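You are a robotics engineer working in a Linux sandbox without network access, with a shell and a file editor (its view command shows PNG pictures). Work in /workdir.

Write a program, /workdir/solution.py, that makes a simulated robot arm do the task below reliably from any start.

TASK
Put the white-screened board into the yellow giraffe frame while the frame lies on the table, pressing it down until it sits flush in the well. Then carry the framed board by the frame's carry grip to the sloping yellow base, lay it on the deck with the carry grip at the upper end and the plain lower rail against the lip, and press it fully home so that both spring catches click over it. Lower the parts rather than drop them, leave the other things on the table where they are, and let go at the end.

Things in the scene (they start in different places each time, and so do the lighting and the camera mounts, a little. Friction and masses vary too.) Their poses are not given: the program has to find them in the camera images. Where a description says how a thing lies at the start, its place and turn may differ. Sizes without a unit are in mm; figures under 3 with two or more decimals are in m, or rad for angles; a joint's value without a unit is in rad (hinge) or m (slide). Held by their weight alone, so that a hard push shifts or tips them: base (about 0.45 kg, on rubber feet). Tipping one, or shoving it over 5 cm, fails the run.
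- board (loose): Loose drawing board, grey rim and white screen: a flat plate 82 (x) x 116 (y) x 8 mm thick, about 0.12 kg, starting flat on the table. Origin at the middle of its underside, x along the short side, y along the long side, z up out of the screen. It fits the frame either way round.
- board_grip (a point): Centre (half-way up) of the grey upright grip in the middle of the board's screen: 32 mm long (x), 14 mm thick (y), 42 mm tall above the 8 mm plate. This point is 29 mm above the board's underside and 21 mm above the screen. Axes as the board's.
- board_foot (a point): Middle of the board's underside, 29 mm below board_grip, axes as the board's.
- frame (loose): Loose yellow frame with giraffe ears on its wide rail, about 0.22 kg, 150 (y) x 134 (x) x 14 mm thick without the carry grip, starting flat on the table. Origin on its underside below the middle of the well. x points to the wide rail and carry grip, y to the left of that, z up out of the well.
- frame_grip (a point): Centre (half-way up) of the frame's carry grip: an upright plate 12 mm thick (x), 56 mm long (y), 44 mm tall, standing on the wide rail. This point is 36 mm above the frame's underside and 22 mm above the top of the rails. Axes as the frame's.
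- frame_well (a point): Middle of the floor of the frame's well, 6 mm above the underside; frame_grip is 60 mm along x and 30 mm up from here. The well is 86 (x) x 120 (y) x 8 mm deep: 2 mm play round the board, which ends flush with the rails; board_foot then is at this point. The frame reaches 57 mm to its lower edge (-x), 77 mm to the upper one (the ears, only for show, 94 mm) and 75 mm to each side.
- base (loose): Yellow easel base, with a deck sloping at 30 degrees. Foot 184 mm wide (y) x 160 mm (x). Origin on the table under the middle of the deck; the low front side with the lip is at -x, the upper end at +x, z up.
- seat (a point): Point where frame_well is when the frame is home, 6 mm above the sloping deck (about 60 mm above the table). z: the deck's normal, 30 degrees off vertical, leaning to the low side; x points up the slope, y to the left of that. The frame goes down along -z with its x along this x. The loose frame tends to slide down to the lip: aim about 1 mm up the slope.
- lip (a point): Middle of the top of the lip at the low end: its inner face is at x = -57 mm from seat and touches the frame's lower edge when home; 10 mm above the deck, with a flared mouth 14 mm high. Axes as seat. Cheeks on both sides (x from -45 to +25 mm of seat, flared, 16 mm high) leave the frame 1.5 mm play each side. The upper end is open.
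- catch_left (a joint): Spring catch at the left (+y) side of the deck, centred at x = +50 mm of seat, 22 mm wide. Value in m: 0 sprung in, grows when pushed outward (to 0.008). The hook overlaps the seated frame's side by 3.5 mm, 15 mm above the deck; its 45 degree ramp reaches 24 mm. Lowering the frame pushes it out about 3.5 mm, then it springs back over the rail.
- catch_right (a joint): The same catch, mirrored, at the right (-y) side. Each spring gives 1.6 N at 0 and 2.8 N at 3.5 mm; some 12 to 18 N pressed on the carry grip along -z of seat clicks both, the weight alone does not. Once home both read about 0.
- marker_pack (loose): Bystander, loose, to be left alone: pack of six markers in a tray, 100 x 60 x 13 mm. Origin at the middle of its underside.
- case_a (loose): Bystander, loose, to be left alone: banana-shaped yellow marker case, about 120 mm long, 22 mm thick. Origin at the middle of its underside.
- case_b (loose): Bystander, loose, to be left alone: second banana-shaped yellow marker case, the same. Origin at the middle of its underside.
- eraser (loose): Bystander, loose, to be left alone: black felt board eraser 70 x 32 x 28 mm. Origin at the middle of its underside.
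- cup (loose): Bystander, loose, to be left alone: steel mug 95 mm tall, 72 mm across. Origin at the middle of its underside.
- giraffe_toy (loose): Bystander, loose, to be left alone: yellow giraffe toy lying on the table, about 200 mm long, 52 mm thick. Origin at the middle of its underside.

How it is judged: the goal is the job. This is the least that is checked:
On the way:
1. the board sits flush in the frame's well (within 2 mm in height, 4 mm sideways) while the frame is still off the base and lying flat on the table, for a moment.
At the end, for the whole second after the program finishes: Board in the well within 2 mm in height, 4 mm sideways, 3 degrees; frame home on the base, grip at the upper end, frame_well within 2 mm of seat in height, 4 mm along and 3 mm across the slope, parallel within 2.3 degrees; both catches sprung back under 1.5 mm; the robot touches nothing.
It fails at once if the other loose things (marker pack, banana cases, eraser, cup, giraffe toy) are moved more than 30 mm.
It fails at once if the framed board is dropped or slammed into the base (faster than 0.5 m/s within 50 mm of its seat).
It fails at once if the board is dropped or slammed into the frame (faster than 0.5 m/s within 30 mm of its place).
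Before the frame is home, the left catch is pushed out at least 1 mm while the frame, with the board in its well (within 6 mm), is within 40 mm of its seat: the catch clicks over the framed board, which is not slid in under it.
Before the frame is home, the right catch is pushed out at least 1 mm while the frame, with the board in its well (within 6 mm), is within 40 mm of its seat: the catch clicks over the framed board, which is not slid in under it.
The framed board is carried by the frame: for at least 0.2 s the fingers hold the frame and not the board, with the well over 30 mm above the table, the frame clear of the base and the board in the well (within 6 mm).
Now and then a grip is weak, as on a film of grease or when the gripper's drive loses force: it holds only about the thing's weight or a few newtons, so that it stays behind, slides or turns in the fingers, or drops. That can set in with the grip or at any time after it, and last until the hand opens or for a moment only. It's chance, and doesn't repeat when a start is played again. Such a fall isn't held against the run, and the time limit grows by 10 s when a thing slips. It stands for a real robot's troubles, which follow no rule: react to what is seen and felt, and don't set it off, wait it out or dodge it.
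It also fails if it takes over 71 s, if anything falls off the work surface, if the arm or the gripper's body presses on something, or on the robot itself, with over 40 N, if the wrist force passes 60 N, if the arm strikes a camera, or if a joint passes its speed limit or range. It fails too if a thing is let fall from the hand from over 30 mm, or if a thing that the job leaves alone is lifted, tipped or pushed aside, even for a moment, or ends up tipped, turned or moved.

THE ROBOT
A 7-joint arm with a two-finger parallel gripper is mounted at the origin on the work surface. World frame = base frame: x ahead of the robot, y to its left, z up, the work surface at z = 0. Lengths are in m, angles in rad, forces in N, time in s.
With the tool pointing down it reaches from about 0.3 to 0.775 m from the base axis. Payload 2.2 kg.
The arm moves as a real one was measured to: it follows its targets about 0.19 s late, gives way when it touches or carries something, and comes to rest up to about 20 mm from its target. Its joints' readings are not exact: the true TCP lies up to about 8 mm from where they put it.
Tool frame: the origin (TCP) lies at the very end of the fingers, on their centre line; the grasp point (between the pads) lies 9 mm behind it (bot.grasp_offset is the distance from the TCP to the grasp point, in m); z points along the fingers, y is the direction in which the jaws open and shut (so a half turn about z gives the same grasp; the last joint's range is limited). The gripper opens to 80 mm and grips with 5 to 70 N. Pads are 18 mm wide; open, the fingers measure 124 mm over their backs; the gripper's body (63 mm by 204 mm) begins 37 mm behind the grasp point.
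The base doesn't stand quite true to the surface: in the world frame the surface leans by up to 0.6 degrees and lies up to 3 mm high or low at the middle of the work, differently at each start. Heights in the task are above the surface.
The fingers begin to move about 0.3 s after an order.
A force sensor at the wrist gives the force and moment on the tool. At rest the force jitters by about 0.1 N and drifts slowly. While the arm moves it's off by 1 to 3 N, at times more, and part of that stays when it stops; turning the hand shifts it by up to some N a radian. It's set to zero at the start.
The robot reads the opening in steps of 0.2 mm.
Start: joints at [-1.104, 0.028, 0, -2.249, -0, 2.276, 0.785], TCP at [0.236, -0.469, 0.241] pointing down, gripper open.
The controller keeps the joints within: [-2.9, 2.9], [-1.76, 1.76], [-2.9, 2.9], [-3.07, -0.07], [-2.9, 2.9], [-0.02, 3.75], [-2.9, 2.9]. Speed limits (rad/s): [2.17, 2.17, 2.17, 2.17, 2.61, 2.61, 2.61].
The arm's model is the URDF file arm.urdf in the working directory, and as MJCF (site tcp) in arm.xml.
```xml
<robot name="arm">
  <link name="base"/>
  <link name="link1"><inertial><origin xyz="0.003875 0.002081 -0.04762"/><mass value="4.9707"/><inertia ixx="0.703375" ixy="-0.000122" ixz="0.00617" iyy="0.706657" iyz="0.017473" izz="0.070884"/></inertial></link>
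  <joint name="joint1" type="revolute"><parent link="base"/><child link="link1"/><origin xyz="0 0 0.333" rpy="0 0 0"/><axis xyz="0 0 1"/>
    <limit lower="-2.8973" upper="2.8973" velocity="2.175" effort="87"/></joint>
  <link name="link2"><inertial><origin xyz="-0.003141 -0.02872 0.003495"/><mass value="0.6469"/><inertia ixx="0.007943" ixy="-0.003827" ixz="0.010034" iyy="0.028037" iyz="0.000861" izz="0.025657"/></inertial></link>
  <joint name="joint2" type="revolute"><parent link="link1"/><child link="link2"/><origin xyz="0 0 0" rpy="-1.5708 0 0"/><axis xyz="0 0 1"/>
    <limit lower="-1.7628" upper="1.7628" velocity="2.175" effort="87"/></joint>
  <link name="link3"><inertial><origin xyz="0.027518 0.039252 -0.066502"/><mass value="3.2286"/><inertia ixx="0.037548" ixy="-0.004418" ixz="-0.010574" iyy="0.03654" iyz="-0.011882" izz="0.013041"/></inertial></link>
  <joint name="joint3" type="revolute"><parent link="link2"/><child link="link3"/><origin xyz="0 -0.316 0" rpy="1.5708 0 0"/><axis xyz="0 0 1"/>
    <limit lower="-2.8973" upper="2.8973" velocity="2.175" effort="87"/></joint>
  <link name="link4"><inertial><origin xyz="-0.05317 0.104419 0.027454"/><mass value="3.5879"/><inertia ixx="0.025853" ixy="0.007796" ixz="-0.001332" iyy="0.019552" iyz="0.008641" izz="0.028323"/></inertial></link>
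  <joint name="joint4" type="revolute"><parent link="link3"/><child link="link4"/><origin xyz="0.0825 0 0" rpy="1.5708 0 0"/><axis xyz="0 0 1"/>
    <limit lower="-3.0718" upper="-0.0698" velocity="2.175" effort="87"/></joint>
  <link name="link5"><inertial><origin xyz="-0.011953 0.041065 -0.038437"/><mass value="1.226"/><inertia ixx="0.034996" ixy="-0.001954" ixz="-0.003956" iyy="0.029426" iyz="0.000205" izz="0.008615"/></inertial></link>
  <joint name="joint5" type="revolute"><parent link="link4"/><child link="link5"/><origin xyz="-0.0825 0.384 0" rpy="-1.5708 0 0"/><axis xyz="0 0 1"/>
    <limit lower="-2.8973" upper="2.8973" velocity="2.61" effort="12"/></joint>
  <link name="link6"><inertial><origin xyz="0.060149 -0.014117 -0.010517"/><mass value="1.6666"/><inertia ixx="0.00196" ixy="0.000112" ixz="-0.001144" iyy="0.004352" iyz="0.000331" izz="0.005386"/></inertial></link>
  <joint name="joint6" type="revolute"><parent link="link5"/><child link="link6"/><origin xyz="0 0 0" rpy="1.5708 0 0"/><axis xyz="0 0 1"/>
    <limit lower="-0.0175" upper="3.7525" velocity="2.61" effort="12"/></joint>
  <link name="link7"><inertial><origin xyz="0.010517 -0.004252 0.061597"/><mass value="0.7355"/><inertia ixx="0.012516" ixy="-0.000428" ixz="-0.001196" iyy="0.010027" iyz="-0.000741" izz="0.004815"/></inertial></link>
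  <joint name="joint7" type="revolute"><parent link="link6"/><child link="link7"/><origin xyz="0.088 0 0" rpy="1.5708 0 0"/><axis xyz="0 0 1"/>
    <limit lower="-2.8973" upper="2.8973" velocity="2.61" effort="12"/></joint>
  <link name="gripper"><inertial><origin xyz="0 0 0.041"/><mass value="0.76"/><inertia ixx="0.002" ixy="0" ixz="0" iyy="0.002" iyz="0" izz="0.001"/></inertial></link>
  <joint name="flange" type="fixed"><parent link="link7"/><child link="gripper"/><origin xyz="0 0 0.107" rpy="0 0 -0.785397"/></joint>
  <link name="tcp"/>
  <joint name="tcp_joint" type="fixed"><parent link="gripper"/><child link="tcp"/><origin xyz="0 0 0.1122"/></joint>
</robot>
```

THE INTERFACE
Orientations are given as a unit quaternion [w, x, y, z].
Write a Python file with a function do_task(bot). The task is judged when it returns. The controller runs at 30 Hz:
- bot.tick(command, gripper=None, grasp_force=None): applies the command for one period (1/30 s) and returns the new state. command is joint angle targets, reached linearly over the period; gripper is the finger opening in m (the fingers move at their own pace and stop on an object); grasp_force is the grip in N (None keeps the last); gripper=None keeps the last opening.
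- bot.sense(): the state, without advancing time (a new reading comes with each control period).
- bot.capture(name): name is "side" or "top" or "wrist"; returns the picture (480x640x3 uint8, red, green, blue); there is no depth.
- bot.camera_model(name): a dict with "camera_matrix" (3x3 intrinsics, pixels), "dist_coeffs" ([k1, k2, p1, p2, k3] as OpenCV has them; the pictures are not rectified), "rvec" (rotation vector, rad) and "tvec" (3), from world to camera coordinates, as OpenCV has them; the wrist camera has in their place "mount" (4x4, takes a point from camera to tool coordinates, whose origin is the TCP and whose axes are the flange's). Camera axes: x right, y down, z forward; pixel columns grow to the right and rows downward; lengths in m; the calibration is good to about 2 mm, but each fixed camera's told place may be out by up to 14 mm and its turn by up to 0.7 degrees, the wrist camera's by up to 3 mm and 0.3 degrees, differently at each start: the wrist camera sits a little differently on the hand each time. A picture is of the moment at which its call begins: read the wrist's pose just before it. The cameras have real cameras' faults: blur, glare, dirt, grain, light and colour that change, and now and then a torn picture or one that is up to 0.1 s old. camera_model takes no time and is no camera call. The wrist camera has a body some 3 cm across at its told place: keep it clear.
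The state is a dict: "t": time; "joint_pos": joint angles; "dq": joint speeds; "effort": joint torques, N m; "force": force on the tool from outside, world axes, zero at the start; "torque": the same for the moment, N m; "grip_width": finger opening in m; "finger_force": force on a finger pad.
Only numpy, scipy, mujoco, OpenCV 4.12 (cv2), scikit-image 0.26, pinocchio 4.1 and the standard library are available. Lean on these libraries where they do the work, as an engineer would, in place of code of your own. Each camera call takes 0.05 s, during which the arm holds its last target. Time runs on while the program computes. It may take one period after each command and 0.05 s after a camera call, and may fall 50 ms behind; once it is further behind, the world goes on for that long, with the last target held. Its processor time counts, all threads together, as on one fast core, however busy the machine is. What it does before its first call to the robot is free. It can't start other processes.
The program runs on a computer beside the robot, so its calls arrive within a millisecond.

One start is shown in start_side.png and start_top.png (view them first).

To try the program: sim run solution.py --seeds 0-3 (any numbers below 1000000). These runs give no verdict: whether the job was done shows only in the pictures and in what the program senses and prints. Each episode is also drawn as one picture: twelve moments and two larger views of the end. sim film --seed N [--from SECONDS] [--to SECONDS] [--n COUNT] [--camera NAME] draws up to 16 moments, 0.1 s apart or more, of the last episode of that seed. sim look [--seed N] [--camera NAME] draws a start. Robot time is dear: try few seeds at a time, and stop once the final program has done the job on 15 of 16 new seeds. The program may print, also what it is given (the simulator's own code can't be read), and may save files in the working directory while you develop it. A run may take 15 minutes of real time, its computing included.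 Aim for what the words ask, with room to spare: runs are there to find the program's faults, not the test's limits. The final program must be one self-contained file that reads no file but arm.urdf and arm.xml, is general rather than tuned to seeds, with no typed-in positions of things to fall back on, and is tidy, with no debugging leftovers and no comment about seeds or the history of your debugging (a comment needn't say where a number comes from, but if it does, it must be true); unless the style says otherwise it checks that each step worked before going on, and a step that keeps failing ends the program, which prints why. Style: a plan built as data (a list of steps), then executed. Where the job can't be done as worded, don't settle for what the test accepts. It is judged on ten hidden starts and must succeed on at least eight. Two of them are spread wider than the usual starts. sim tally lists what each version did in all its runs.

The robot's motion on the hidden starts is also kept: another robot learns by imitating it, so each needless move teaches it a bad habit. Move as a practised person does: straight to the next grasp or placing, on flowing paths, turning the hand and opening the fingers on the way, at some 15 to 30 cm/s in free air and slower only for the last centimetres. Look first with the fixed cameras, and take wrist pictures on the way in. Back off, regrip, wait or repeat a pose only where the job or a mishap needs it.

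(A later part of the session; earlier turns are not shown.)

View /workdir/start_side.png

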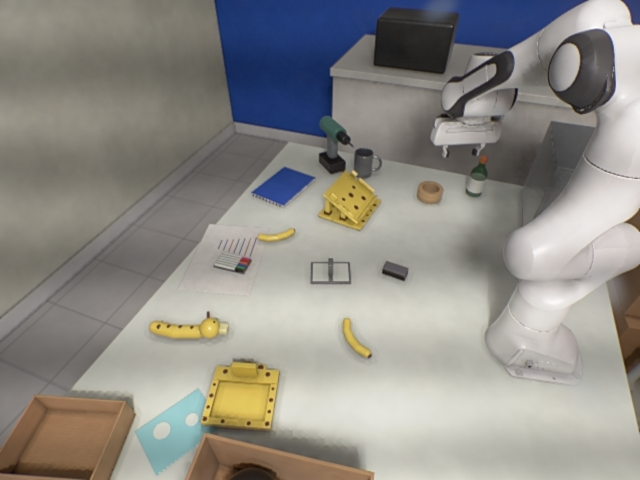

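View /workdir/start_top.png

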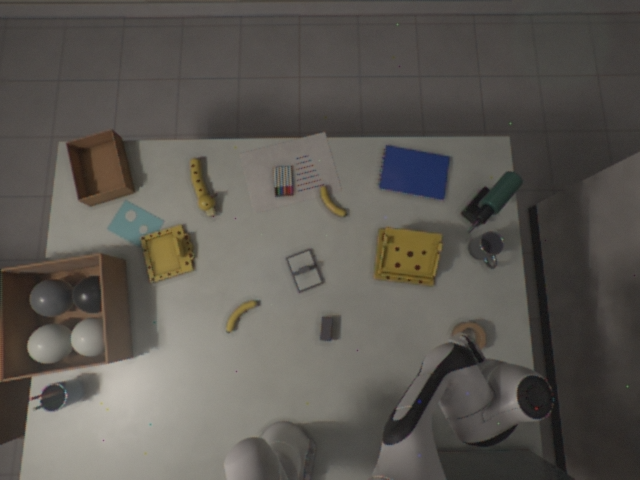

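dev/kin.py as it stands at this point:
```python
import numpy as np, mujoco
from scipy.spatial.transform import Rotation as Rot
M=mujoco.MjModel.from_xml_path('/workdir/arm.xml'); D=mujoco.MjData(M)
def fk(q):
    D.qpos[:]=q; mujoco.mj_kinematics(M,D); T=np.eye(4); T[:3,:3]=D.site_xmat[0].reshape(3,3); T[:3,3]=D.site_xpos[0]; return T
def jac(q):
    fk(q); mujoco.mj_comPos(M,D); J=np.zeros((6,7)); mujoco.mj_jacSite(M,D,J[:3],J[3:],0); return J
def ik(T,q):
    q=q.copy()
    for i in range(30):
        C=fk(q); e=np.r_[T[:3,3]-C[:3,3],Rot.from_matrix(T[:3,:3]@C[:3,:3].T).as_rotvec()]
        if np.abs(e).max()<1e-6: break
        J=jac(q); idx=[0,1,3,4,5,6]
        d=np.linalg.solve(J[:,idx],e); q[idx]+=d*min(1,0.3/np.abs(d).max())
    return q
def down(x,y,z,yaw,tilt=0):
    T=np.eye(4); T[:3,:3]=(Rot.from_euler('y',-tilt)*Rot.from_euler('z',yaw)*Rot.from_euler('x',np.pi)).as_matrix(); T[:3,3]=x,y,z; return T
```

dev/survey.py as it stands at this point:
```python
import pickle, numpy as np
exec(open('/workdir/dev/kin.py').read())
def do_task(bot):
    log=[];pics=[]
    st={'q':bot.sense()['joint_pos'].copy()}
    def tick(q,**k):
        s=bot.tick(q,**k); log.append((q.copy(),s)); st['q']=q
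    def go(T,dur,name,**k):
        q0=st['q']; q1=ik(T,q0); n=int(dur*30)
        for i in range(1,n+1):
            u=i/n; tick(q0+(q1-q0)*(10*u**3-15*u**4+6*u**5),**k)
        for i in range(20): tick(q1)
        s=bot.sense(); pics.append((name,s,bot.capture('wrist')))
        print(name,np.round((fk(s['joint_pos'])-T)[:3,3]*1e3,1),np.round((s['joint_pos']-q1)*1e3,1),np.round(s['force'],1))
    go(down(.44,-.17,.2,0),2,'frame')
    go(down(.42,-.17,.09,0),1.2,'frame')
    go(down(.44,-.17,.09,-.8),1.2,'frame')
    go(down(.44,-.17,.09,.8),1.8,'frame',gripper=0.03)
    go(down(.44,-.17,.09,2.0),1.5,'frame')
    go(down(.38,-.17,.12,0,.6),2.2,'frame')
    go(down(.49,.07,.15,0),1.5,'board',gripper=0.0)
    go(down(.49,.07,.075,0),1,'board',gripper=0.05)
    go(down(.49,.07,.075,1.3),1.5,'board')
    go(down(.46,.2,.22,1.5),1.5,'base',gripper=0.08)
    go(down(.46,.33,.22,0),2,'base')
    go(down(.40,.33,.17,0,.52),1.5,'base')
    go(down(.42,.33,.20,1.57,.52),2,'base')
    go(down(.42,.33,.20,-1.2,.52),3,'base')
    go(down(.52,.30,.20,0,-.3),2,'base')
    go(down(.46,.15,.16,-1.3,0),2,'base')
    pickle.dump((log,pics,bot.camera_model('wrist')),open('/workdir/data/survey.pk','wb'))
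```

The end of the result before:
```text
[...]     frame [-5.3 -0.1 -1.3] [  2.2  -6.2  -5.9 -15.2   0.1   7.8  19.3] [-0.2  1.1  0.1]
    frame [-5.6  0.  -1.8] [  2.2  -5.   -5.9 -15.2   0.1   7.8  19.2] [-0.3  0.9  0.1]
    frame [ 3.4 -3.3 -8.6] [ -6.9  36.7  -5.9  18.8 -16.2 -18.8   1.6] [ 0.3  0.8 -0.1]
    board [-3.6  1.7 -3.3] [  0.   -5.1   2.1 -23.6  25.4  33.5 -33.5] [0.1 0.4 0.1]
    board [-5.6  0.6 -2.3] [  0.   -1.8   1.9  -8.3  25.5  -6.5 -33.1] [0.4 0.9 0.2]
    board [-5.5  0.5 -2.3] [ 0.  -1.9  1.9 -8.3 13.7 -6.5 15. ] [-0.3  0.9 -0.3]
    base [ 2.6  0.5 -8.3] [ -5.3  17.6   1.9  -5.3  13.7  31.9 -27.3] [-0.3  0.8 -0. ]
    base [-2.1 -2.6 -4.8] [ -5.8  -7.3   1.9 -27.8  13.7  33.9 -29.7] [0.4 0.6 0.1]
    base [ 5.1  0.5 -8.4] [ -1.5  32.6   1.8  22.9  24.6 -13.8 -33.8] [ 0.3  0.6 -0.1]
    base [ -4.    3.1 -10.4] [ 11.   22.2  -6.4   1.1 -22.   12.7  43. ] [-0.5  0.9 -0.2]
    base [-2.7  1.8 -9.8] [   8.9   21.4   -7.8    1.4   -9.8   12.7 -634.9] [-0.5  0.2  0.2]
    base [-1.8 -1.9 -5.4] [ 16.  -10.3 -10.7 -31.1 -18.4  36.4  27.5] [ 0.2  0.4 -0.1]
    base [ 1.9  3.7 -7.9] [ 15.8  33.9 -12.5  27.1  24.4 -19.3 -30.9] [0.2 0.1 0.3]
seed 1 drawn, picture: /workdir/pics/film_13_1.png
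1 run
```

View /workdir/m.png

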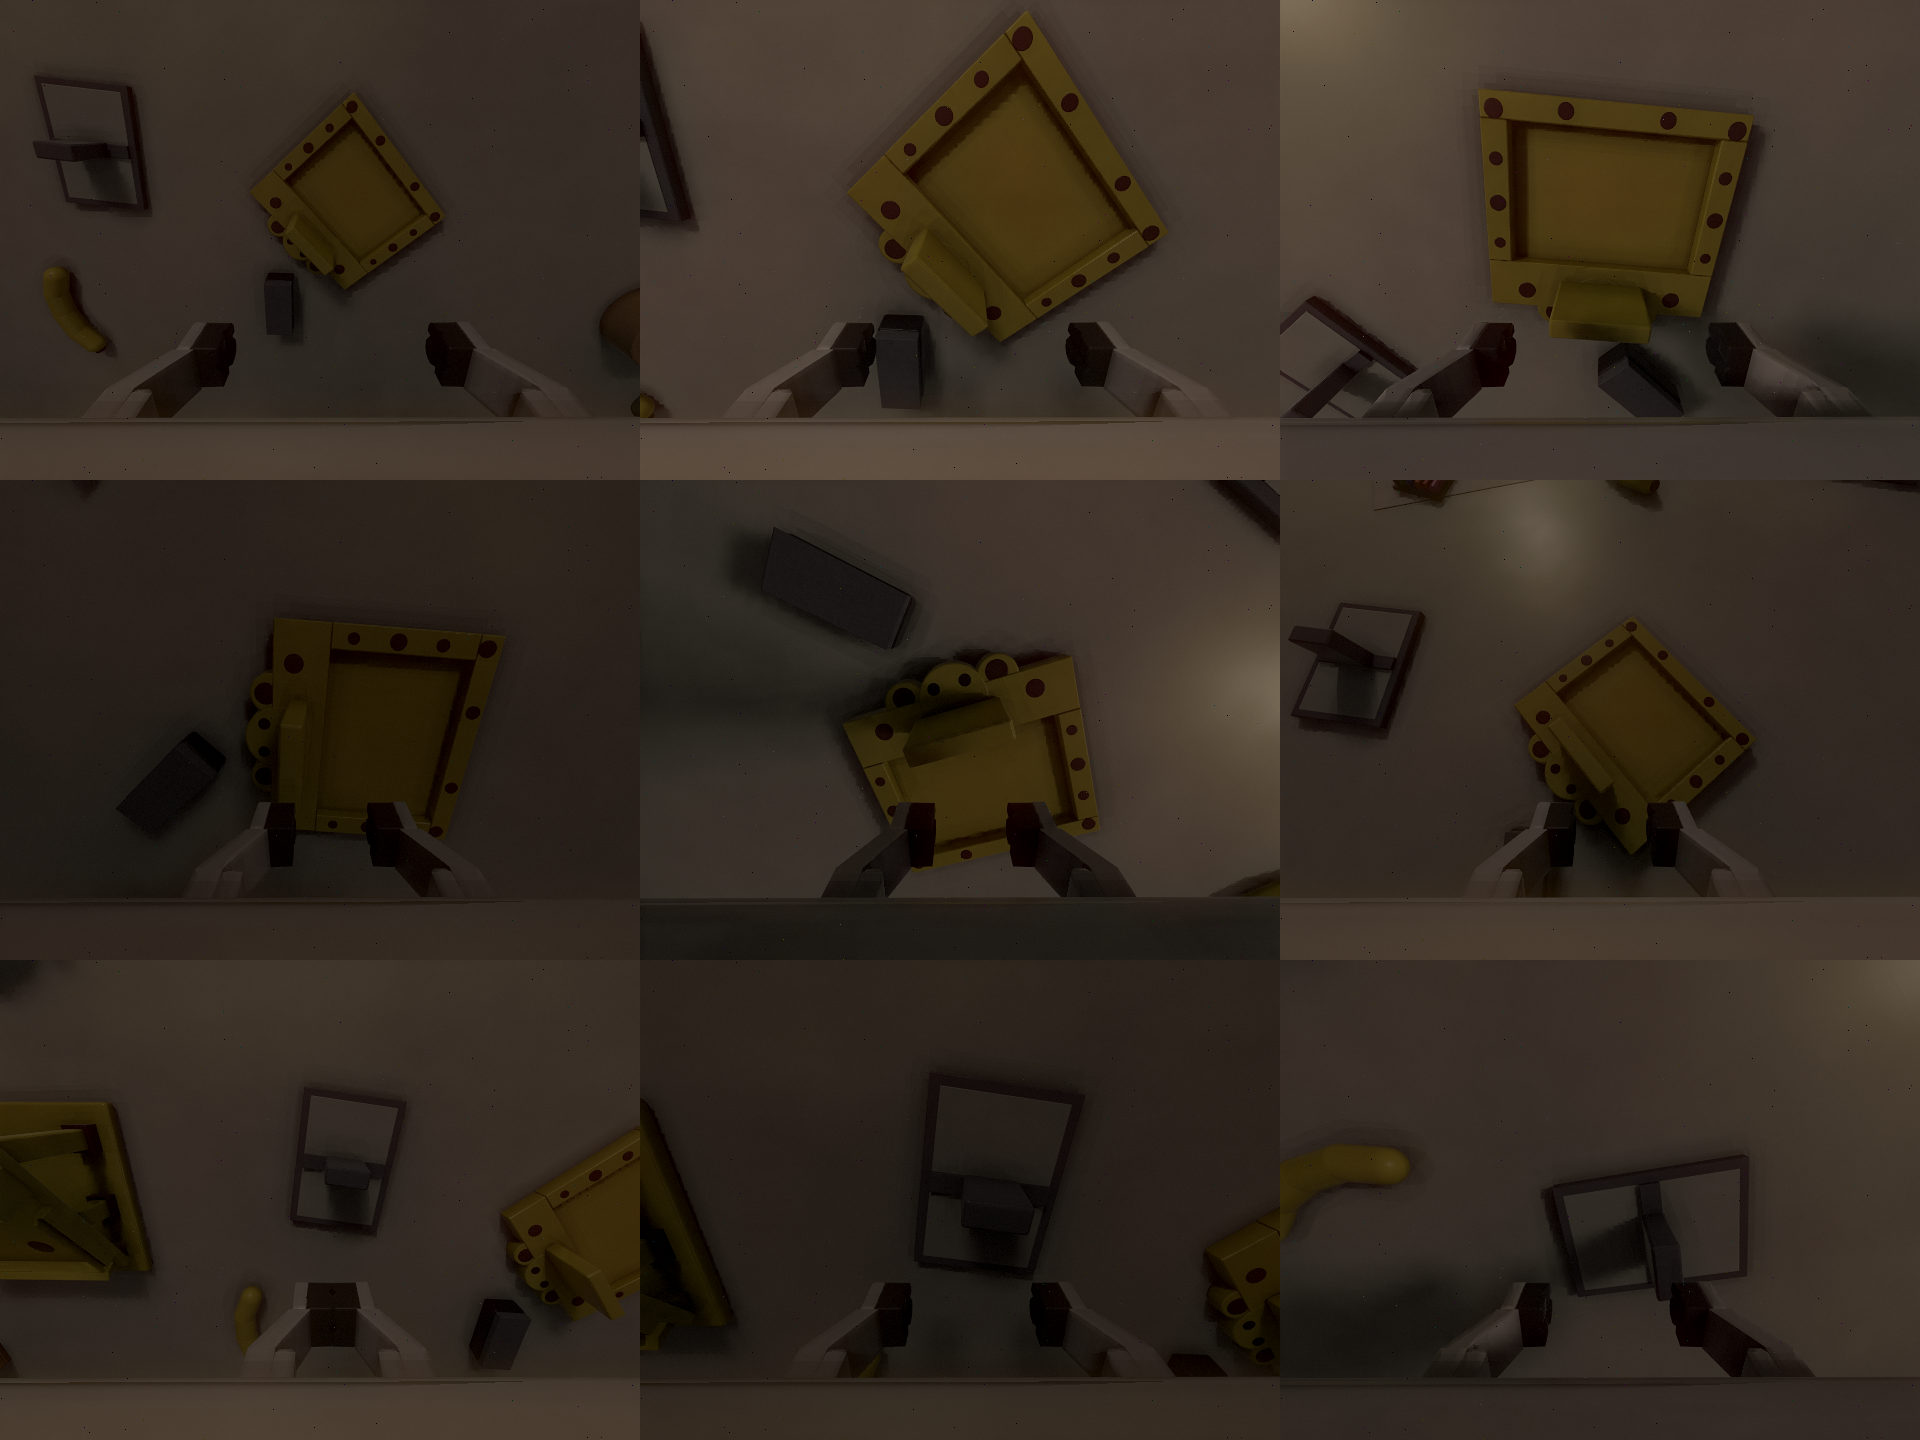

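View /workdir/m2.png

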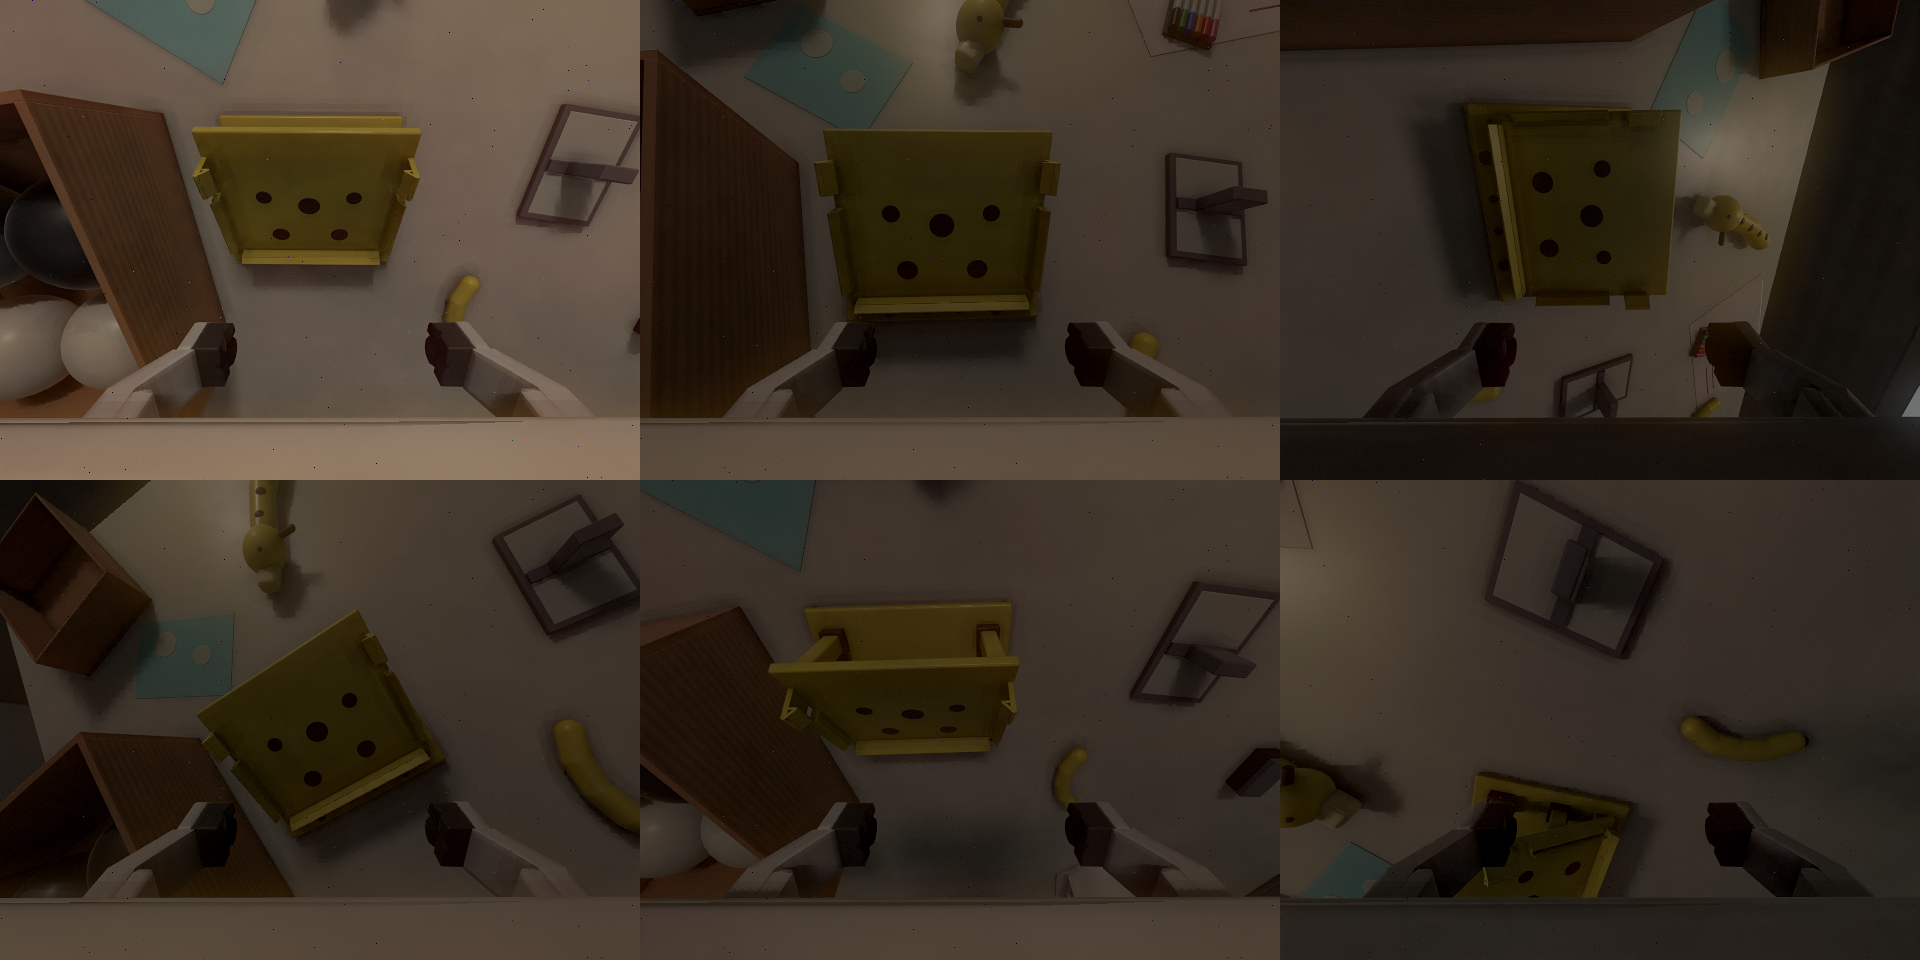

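```bash
cd /workdir; cat > dev/plot.py <<'E'
import cv2,numpy as np
def plot(panels,fn,W=1600,H=170):
    out=[]
    cols=[(0,0,255),(0,160,0),(255,0,0),(0,0,0),(200,0,200),(0,160,200),(160,160,0)]
    for name,t,Y in panels:
        Y=np.asarray(Y,float).reshape(len(t),-1); t=np.asarray(t)
        im=np.full((H,W,3),255,np.uint8); lo,hi=np.nanmin(Y),np.nanmax(Y); hi+=1e-9
        X=(t-t[0])/(t[-1]-t[0])*(W-1); f=lambda y:(H-5-(y-lo)/(hi-lo)*(H-10))
        for s in range(int(t[0])+1,int(t[-1])+1):
            x=int((s-t[0])/(t[-1]-t[0])*(W-1)); cv2.line(im,(x,0),(x,H),(225,225,225)); cv2.putText(im,str(s),(x,H-3),0,.35,(90,90,90))
        if lo<0<hi: cv2.line(im,(0,int(f(0))),(W,int(f(0))),(170,170,170))
        for k in range(Y.shape[1]): cv2.polylines(im,[np.c_[X,f(Y[:,k])].astype(np.int32)],False,cols[k%7],1,cv2.LINE_AA)
        cv2.putText(im,f'{name} [{lo:.3g},{hi:.3g}]',(5,14),0,.5,(0,0,0)); im[-1]=0; out.append(im)
    cv2.imwrite(fn,np.vstack(out))
E
cat > dev/ident.py <<'E'
import pickle,sys; sys.path.insert(0,'dev')
from kin import *; from plot import plot
np.set_printoptions(precision=2,suppress=True,linewidth=150)
log,pics,m=pickle.load(open('data/survey.pk','rb'))
c=np.clip(np.array([l[0] for l in log]),-2.9,None); c[:,6]=np.clip(c[:,6],-2.9,2.9); g=lambda k:np.array([l[1][k] for l in log])
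t,q,dq,ef=g('t'),g('joint_pos'),g('dq'),g('effort')
G=[]
for a in q:
    D.qpos[:]=a; D.qvel[:]=0; mujoco.mj_forward(M,D); G.append(D.qfrc_bias.copy())
tau=ef-np.array(G)
n=600
plot([(f'j{j+1} err, dq*.19',t[:n],np.c_[(c-q)[:n,j],dq[:n,j]*.19,(c-q-dq*.19)[:n,j]]) for j in range(7)]+[('tau',t[:n],tau[:n]),('F',t[:n],g('force')[:n])],'m.png')
Js=np.array([jac(a) for a in q])
for dl in (0,1,2,3):
  e=np.roll(c,dl,0)-q
  A=[];b=[]
  for i in range(5,len(t)):
    J=Js[i];Jv=J[:3].T@J[:3];Jw=J[3:].T@J[3:]
    A.append(np.c_[np.diag(e[i]),-np.diag(dq[i]),Jv@e[i],Jw@e[i],-Jv@dq[i],-Jw@dq[i],-np.diag(np.tanh(dq[i]/.02)),np.eye(7)]); b.append(tau[i])
  A=np.vstack(A);b=np.concatenate(b);x=np.linalg.lstsq(A,b,rcond=None)[0]
  print(dl,x,np.std(A@x-b))
for j in range(7):
    mv=np.abs(dq[:,j])>.03
    A=np.c_[dq[mv,j],np.sign(dq[mv,j]),np.ones(mv.sum())];x=np.linalg.lstsq(A,(c-q)[mv,j],rcond=None)[0];print(j,x*1e3,np.std(A@x-(c-q)[mv,j])*1e3)
print(g('grip_width')[130:230]*1e3)
E
python dev/ident.py
```

View /workdir/m.png

```text
0 [ 40.64  35.75  26.78  20.77  19.64  24.82   1.62   7.76   7.79 -19.22   5.89   3.15   4.37   0.49 210.78   2.6   33.64   0.49  -0.25  -0.12  -0.11
  -0.26  -0.35  -0.17  -0.54   0.    -0.25   0.14   0.35  -0.07   0.06   0.  ] 0.28180936592137945
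1 [ 49.41  39.12  27.65  22.3   28.92  28.77   1.71   7.72   7.71 -19.29   5.79   3.71   4.07   0.46 261.07   3.21  34.25   0.52  -0.15  -0.02  -0.03
  -0.2   -0.15  -0.07  -0.54   0.04  -0.06   0.14   0.21  -0.04   0.05   0.  ] 0.22966278844175445
2 [ 57.52  41.83  28.53  22.58  35.37  30.38   1.07   7.03   7.36 -13.32   5.34   3.35   3.24   0.32 303.11   3.99  30.67   0.53  -0.07   0.04  -0.15
  -0.18  -0.01  -0.03  -0.55   0.07   0.1    0.14   0.1   -0.03   0.03   0.  ] 0.20300369838296484
3 [ 62.87  43.44  28.87  21.67  35.91  29.86  -0.05   5.58   6.67   0.21   4.62   2.18   2.14   0.17 326.45   4.75  22.88   0.48  -0.05   0.04  -0.52
  -0.2    0.    -0.05  -0.56   0.09   0.19   0.14   0.04  -0.03   0.01   0.  ] 0.22056369130730666
0 [169.93  10.33  -3.39] 11.341242094161835
1 [204.89  22.95 -13.33] 16.485664787792576
2 [-371.31    6.81    6.81] 1.1661304859880843
3 [249.86  14.67  -2.53] 15.815331288883884
4 [164.66  20.52  -0.64] 22.49067795396336
5 [178.67  24.03  -6.15] 12.155355612078369
6 [214.63  12.14   6.34] 47.90217011560119
[80.58 80.58 80.58 80.58 80.58 80.58 80.58 80.58 80.58 80.58 80.58 80.58 80.58 80.58 80.58 80.58 80.58 80.58 80.58 80.58 80.58 80.58 80.58 80.58
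 80.58 80.58 80.58 80.58 80.58 80.58 80.58 80.58 80.58 80.58 80.58 80.58 80.58 80.58 80.58 80.58 80.58 80.58 80.58 80.58 80.58 80.58 80.58 80.58
 80.58 80.58 80.58 80.58 80.58 80.58 80.58 80.58 80.58 80.58 80.58 80.58 80.58 80.58 80.58 80.58 80.58 80.58 80.58 80.58 80.58 80.58 80.58 79.39
 77.18 74.29 71.23 68.   64.77 61.54 58.14 54.91 51.51 48.11 44.88 41.48 38.25 34.85 32.47 31.11 30.6  30.26 30.09 30.09 30.09 30.09 30.09 29.92
 29.92 29.92 29.92 29.92]
```

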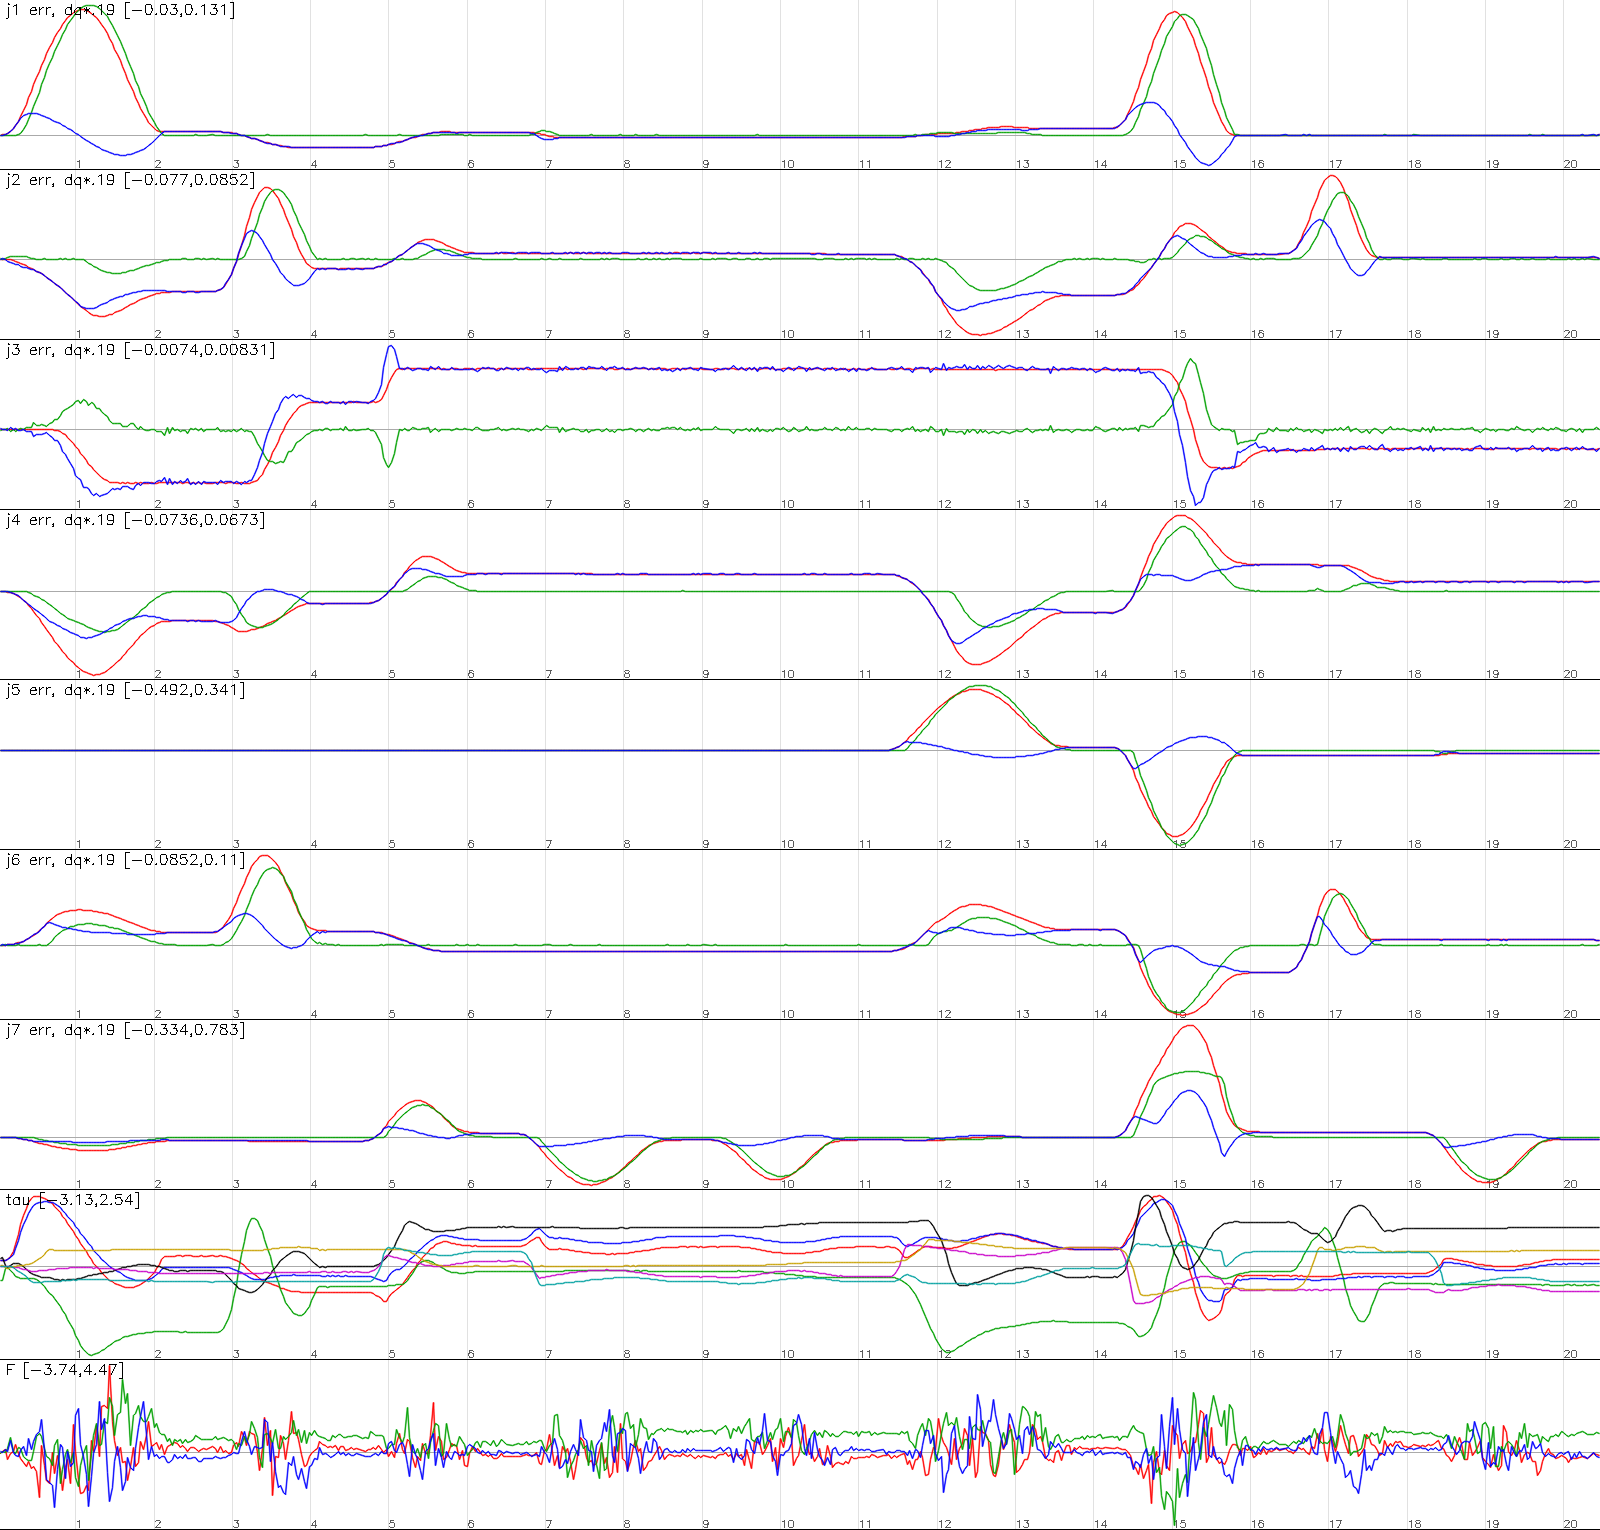

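```bash
cd /workdir; cat > dev/ident2.py <<'E'
exec(open('dev/ident.py').read().split('n=600')[0])
Js=np.array([jac(a) for a in q])
ok=(np.abs(dq).max(1)<1.3)&(np.abs(c[:,6])<2.85)&(np.abs(c-q).max(1)<.3)
# command timeline with capture holds
tc=np.c_[t-1/30,t].ravel(); cc=np.stack([np.vstack([c[:1],c[:-1]]),c],1).reshape(-1,7); tc[::2]+=1e-6
ddq=np.gradient(dq,t,axis=0)
for dl in (0.02,.04,.05,.06,.07,.08,.1):
  e=np.array([np.interp(t-dl,tc,cc[:,j]) for j in range(7)]).T-q
  A=[];b=[]
  for i in np.where(ok)[0]:
    J=Js[i];Jv=J[:3].T@J[:3];Jw=J[3:].T@J[3:]
    A.append(np.c_[np.diag(e[i]),-np.diag(dq[i]),Jv@e[i],Jw@e[i],-Jv@dq[i],-Jw@dq[i],np.eye(7)]); b.append(tau[i])
  A=np.vstack(A);b=np.concatenate(b);x=np.linalg.lstsq(A,b,rcond=None)[0]
  print(dl,x,np.std((A@x-b).reshape(-1,7),0))
# friction
res=[]
for i in range(len(t)):
    D.qpos[:]=q[i];D.qvel[:]=dq[i];D.qacc[:]=ddq[i];mujoco.mj_inverse(M,D);res.append(ef[i]-D.qfrc_inverse)
res=np.array(res)
for j in range(7):
    mv=(np.abs(dq[:,j])>.015)&ok
    A=np.c_[dq[mv,j],np.sign(dq[mv,j]),np.ones(mv.sum())];x=np.linalg.lstsq(A,res[mv,j],rcond=None)[0];print(j,x,np.std(A@x-res[mv,j]),mv.sum())
plot([(f'j{j+1}',t,np.c_[res[:,j],np.clip(dq[:,j]*10,-1,1)]) for j in range(7)],'m.png')
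E
python dev/ident2.py
```

View /workdir/m.png

```text
0.02 [ 52.68  38.31  38.03  27.09  27.7   25.72   8.71   9.2    7.41  -6.61   6.86   3.77   3.61   1.29 234.3    7.3   31.33   1.31   0.07  -0.1    0.1
   0.25  -0.05   0.02  -0.03] [0.23 0.21 0.21 0.25 0.22 0.17 0.21]
0.04 [ 56.48  38.92  37.57  28.29  31.42  26.2   10.41   8.77   7.24  -5.27   6.89   3.74   3.21   1.45 266.01   9.19  31.37   1.49   0.08   0.01   0.1
   0.14  -0.03  -0.    -0.02] [0.19 0.16 0.19 0.21 0.16 0.14 0.14]
0.05 [ 58.13  39.17  37.22  28.75  32.77  26.24  11.01   8.44   7.1   -5.15   6.83   3.6    2.96   1.45 280.39  10.08  30.74   1.55   0.08   0.05   0.1
   0.1   -0.03  -0.01  -0.02] [0.17 0.15 0.18 0.2  0.13 0.14 0.1 ]
0.06 [ 59.77  39.39  36.78  29.07  33.88  26.19  11.41   8.07   6.96  -5.49   6.74   3.4    2.7    1.41 294.53  10.9   29.84   1.58   0.09   0.1    0.1
   0.06  -0.02  -0.02  -0.01] [0.17 0.14 0.19 0.19 0.1  0.14 0.06]
0.07 [ 61.22  39.66  36.28  29.19  34.63  26.15  11.55   7.63   6.8   -6.28   6.59   3.14   2.42   1.32 307.07  11.47  28.51   1.55   0.09   0.14   0.1
   0.02  -0.02  -0.03  -0.01] [0.17 0.14 0.19 0.18 0.09 0.14 0.04]
0.08 [ 62.32  40.    35.77  29.12  35.01  26.16  11.48   7.12   6.61  -7.34   6.38   2.82   2.15   1.2  316.96  11.72  26.65   1.48   0.09   0.17   0.1
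  -0.01  -0.02  -0.04  -0.01] [0.19 0.15 0.21 0.18 0.08 0.14 0.06]
0.1 [ 64.11  40.89  34.79  28.34  35.09  26.37  10.79   5.97   6.23 -10.43   5.82   2.13   1.63   0.88 332.2   11.42  22.06   1.21   0.1    0.21   0.11
  -0.05  -0.02  -0.05  -0.01] [0.24 0.19 0.24 0.19 0.12 0.15 0.13]
0 [-0.14  0.93 -0.3 ] 0.10090075136489589 219
1 [ 0.52  1.09 -1.43] 0.2515642356149563 285
2 [-17.89   0.89   0.24] 0.02024276792010175 11
3 [-0.24  0.85  0.74] 0.17121983099462693 296
4 [-0.12  0.78 -0.04] 0.0760204983798211 172
5 [-0.05  0.74 -0.05] 0.09111693729726687 275
6 [-0.05  0.54  0.  ] 0.03568104161974686 464
```

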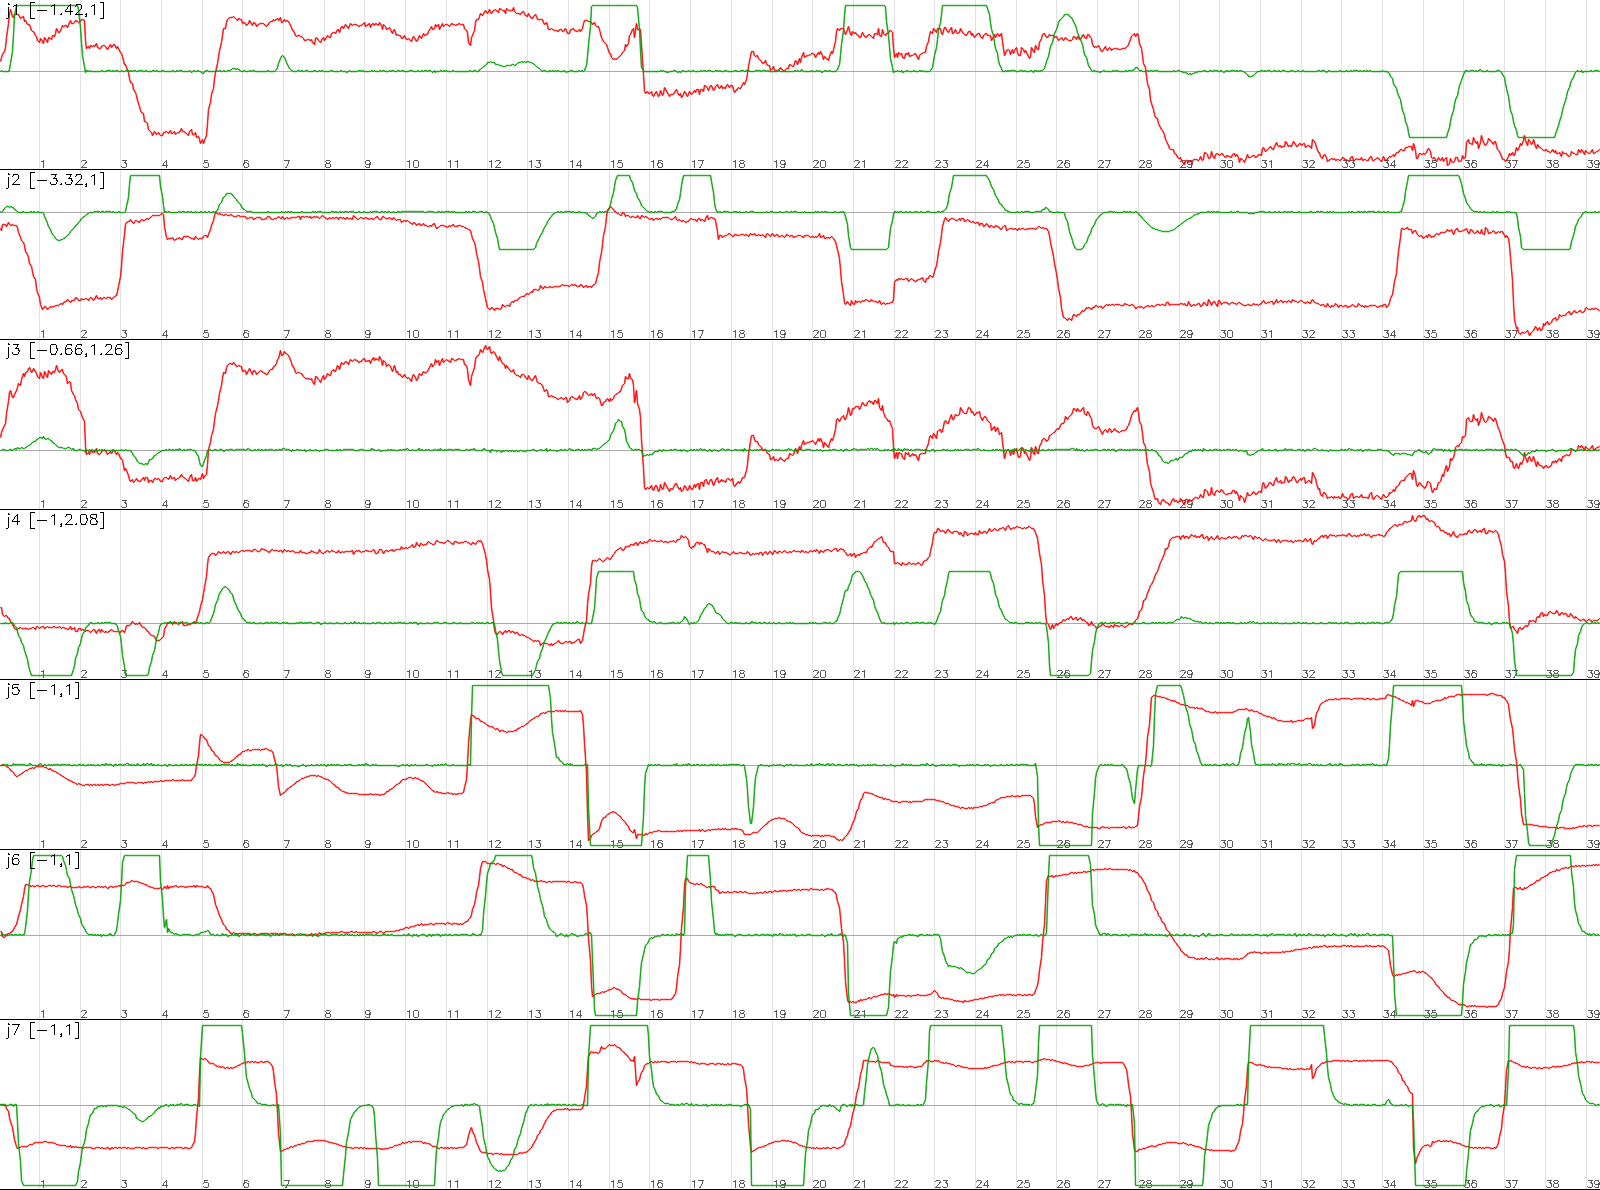

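```bash
cd /workdir; cat > dev/geo.py <<'E'
import pickle,sys,cv2; sys.path.insert(0,'dev')
from kin import *
np.set_printoptions(precision=2,suppress=True,linewidth=150)
log,pics,m=pickle.load(open('data/survey.pk','rb'))
K=m['camera_matrix']
def br(im): return (255*np.clip(im/np.percentile(im,99),0,1)**.7).astype('uint8')[...,::-1]
def rect(i,T,w,h,res=.25e-3):
    C=fk(pics[i][1]['joint_pos'])@m['mount']; A=np.linalg.inv(C)@T
    H=K@A[:3,[0,1,3]]@np.array([[0,-res,h/2],[-res,0,w/2],[0,0,1]])
    return cv2.warpPerspective(br(pics[i][2]),H,(int(w/res),int(h/res)),flags=cv2.WARP_INVERSE_MAP|cv2.INTER_CUBIC)
if __name__=='__main__':
  cr=lambda i,x,y:cv2.resize(br(pics[i][2])[y:y+240,x:x+300],None,fx=3,fy=3,interpolation=cv2.INTER_CUBIC)
  cv2.imwrite('m.png',np.vstack([np.hstack([cr(11,150,100),cr(12,160,85)]),np.hstack([cr(10,160,70),cr(14,110,90)])]))
E
python dev/geo.py
```

View /workdir/m.png

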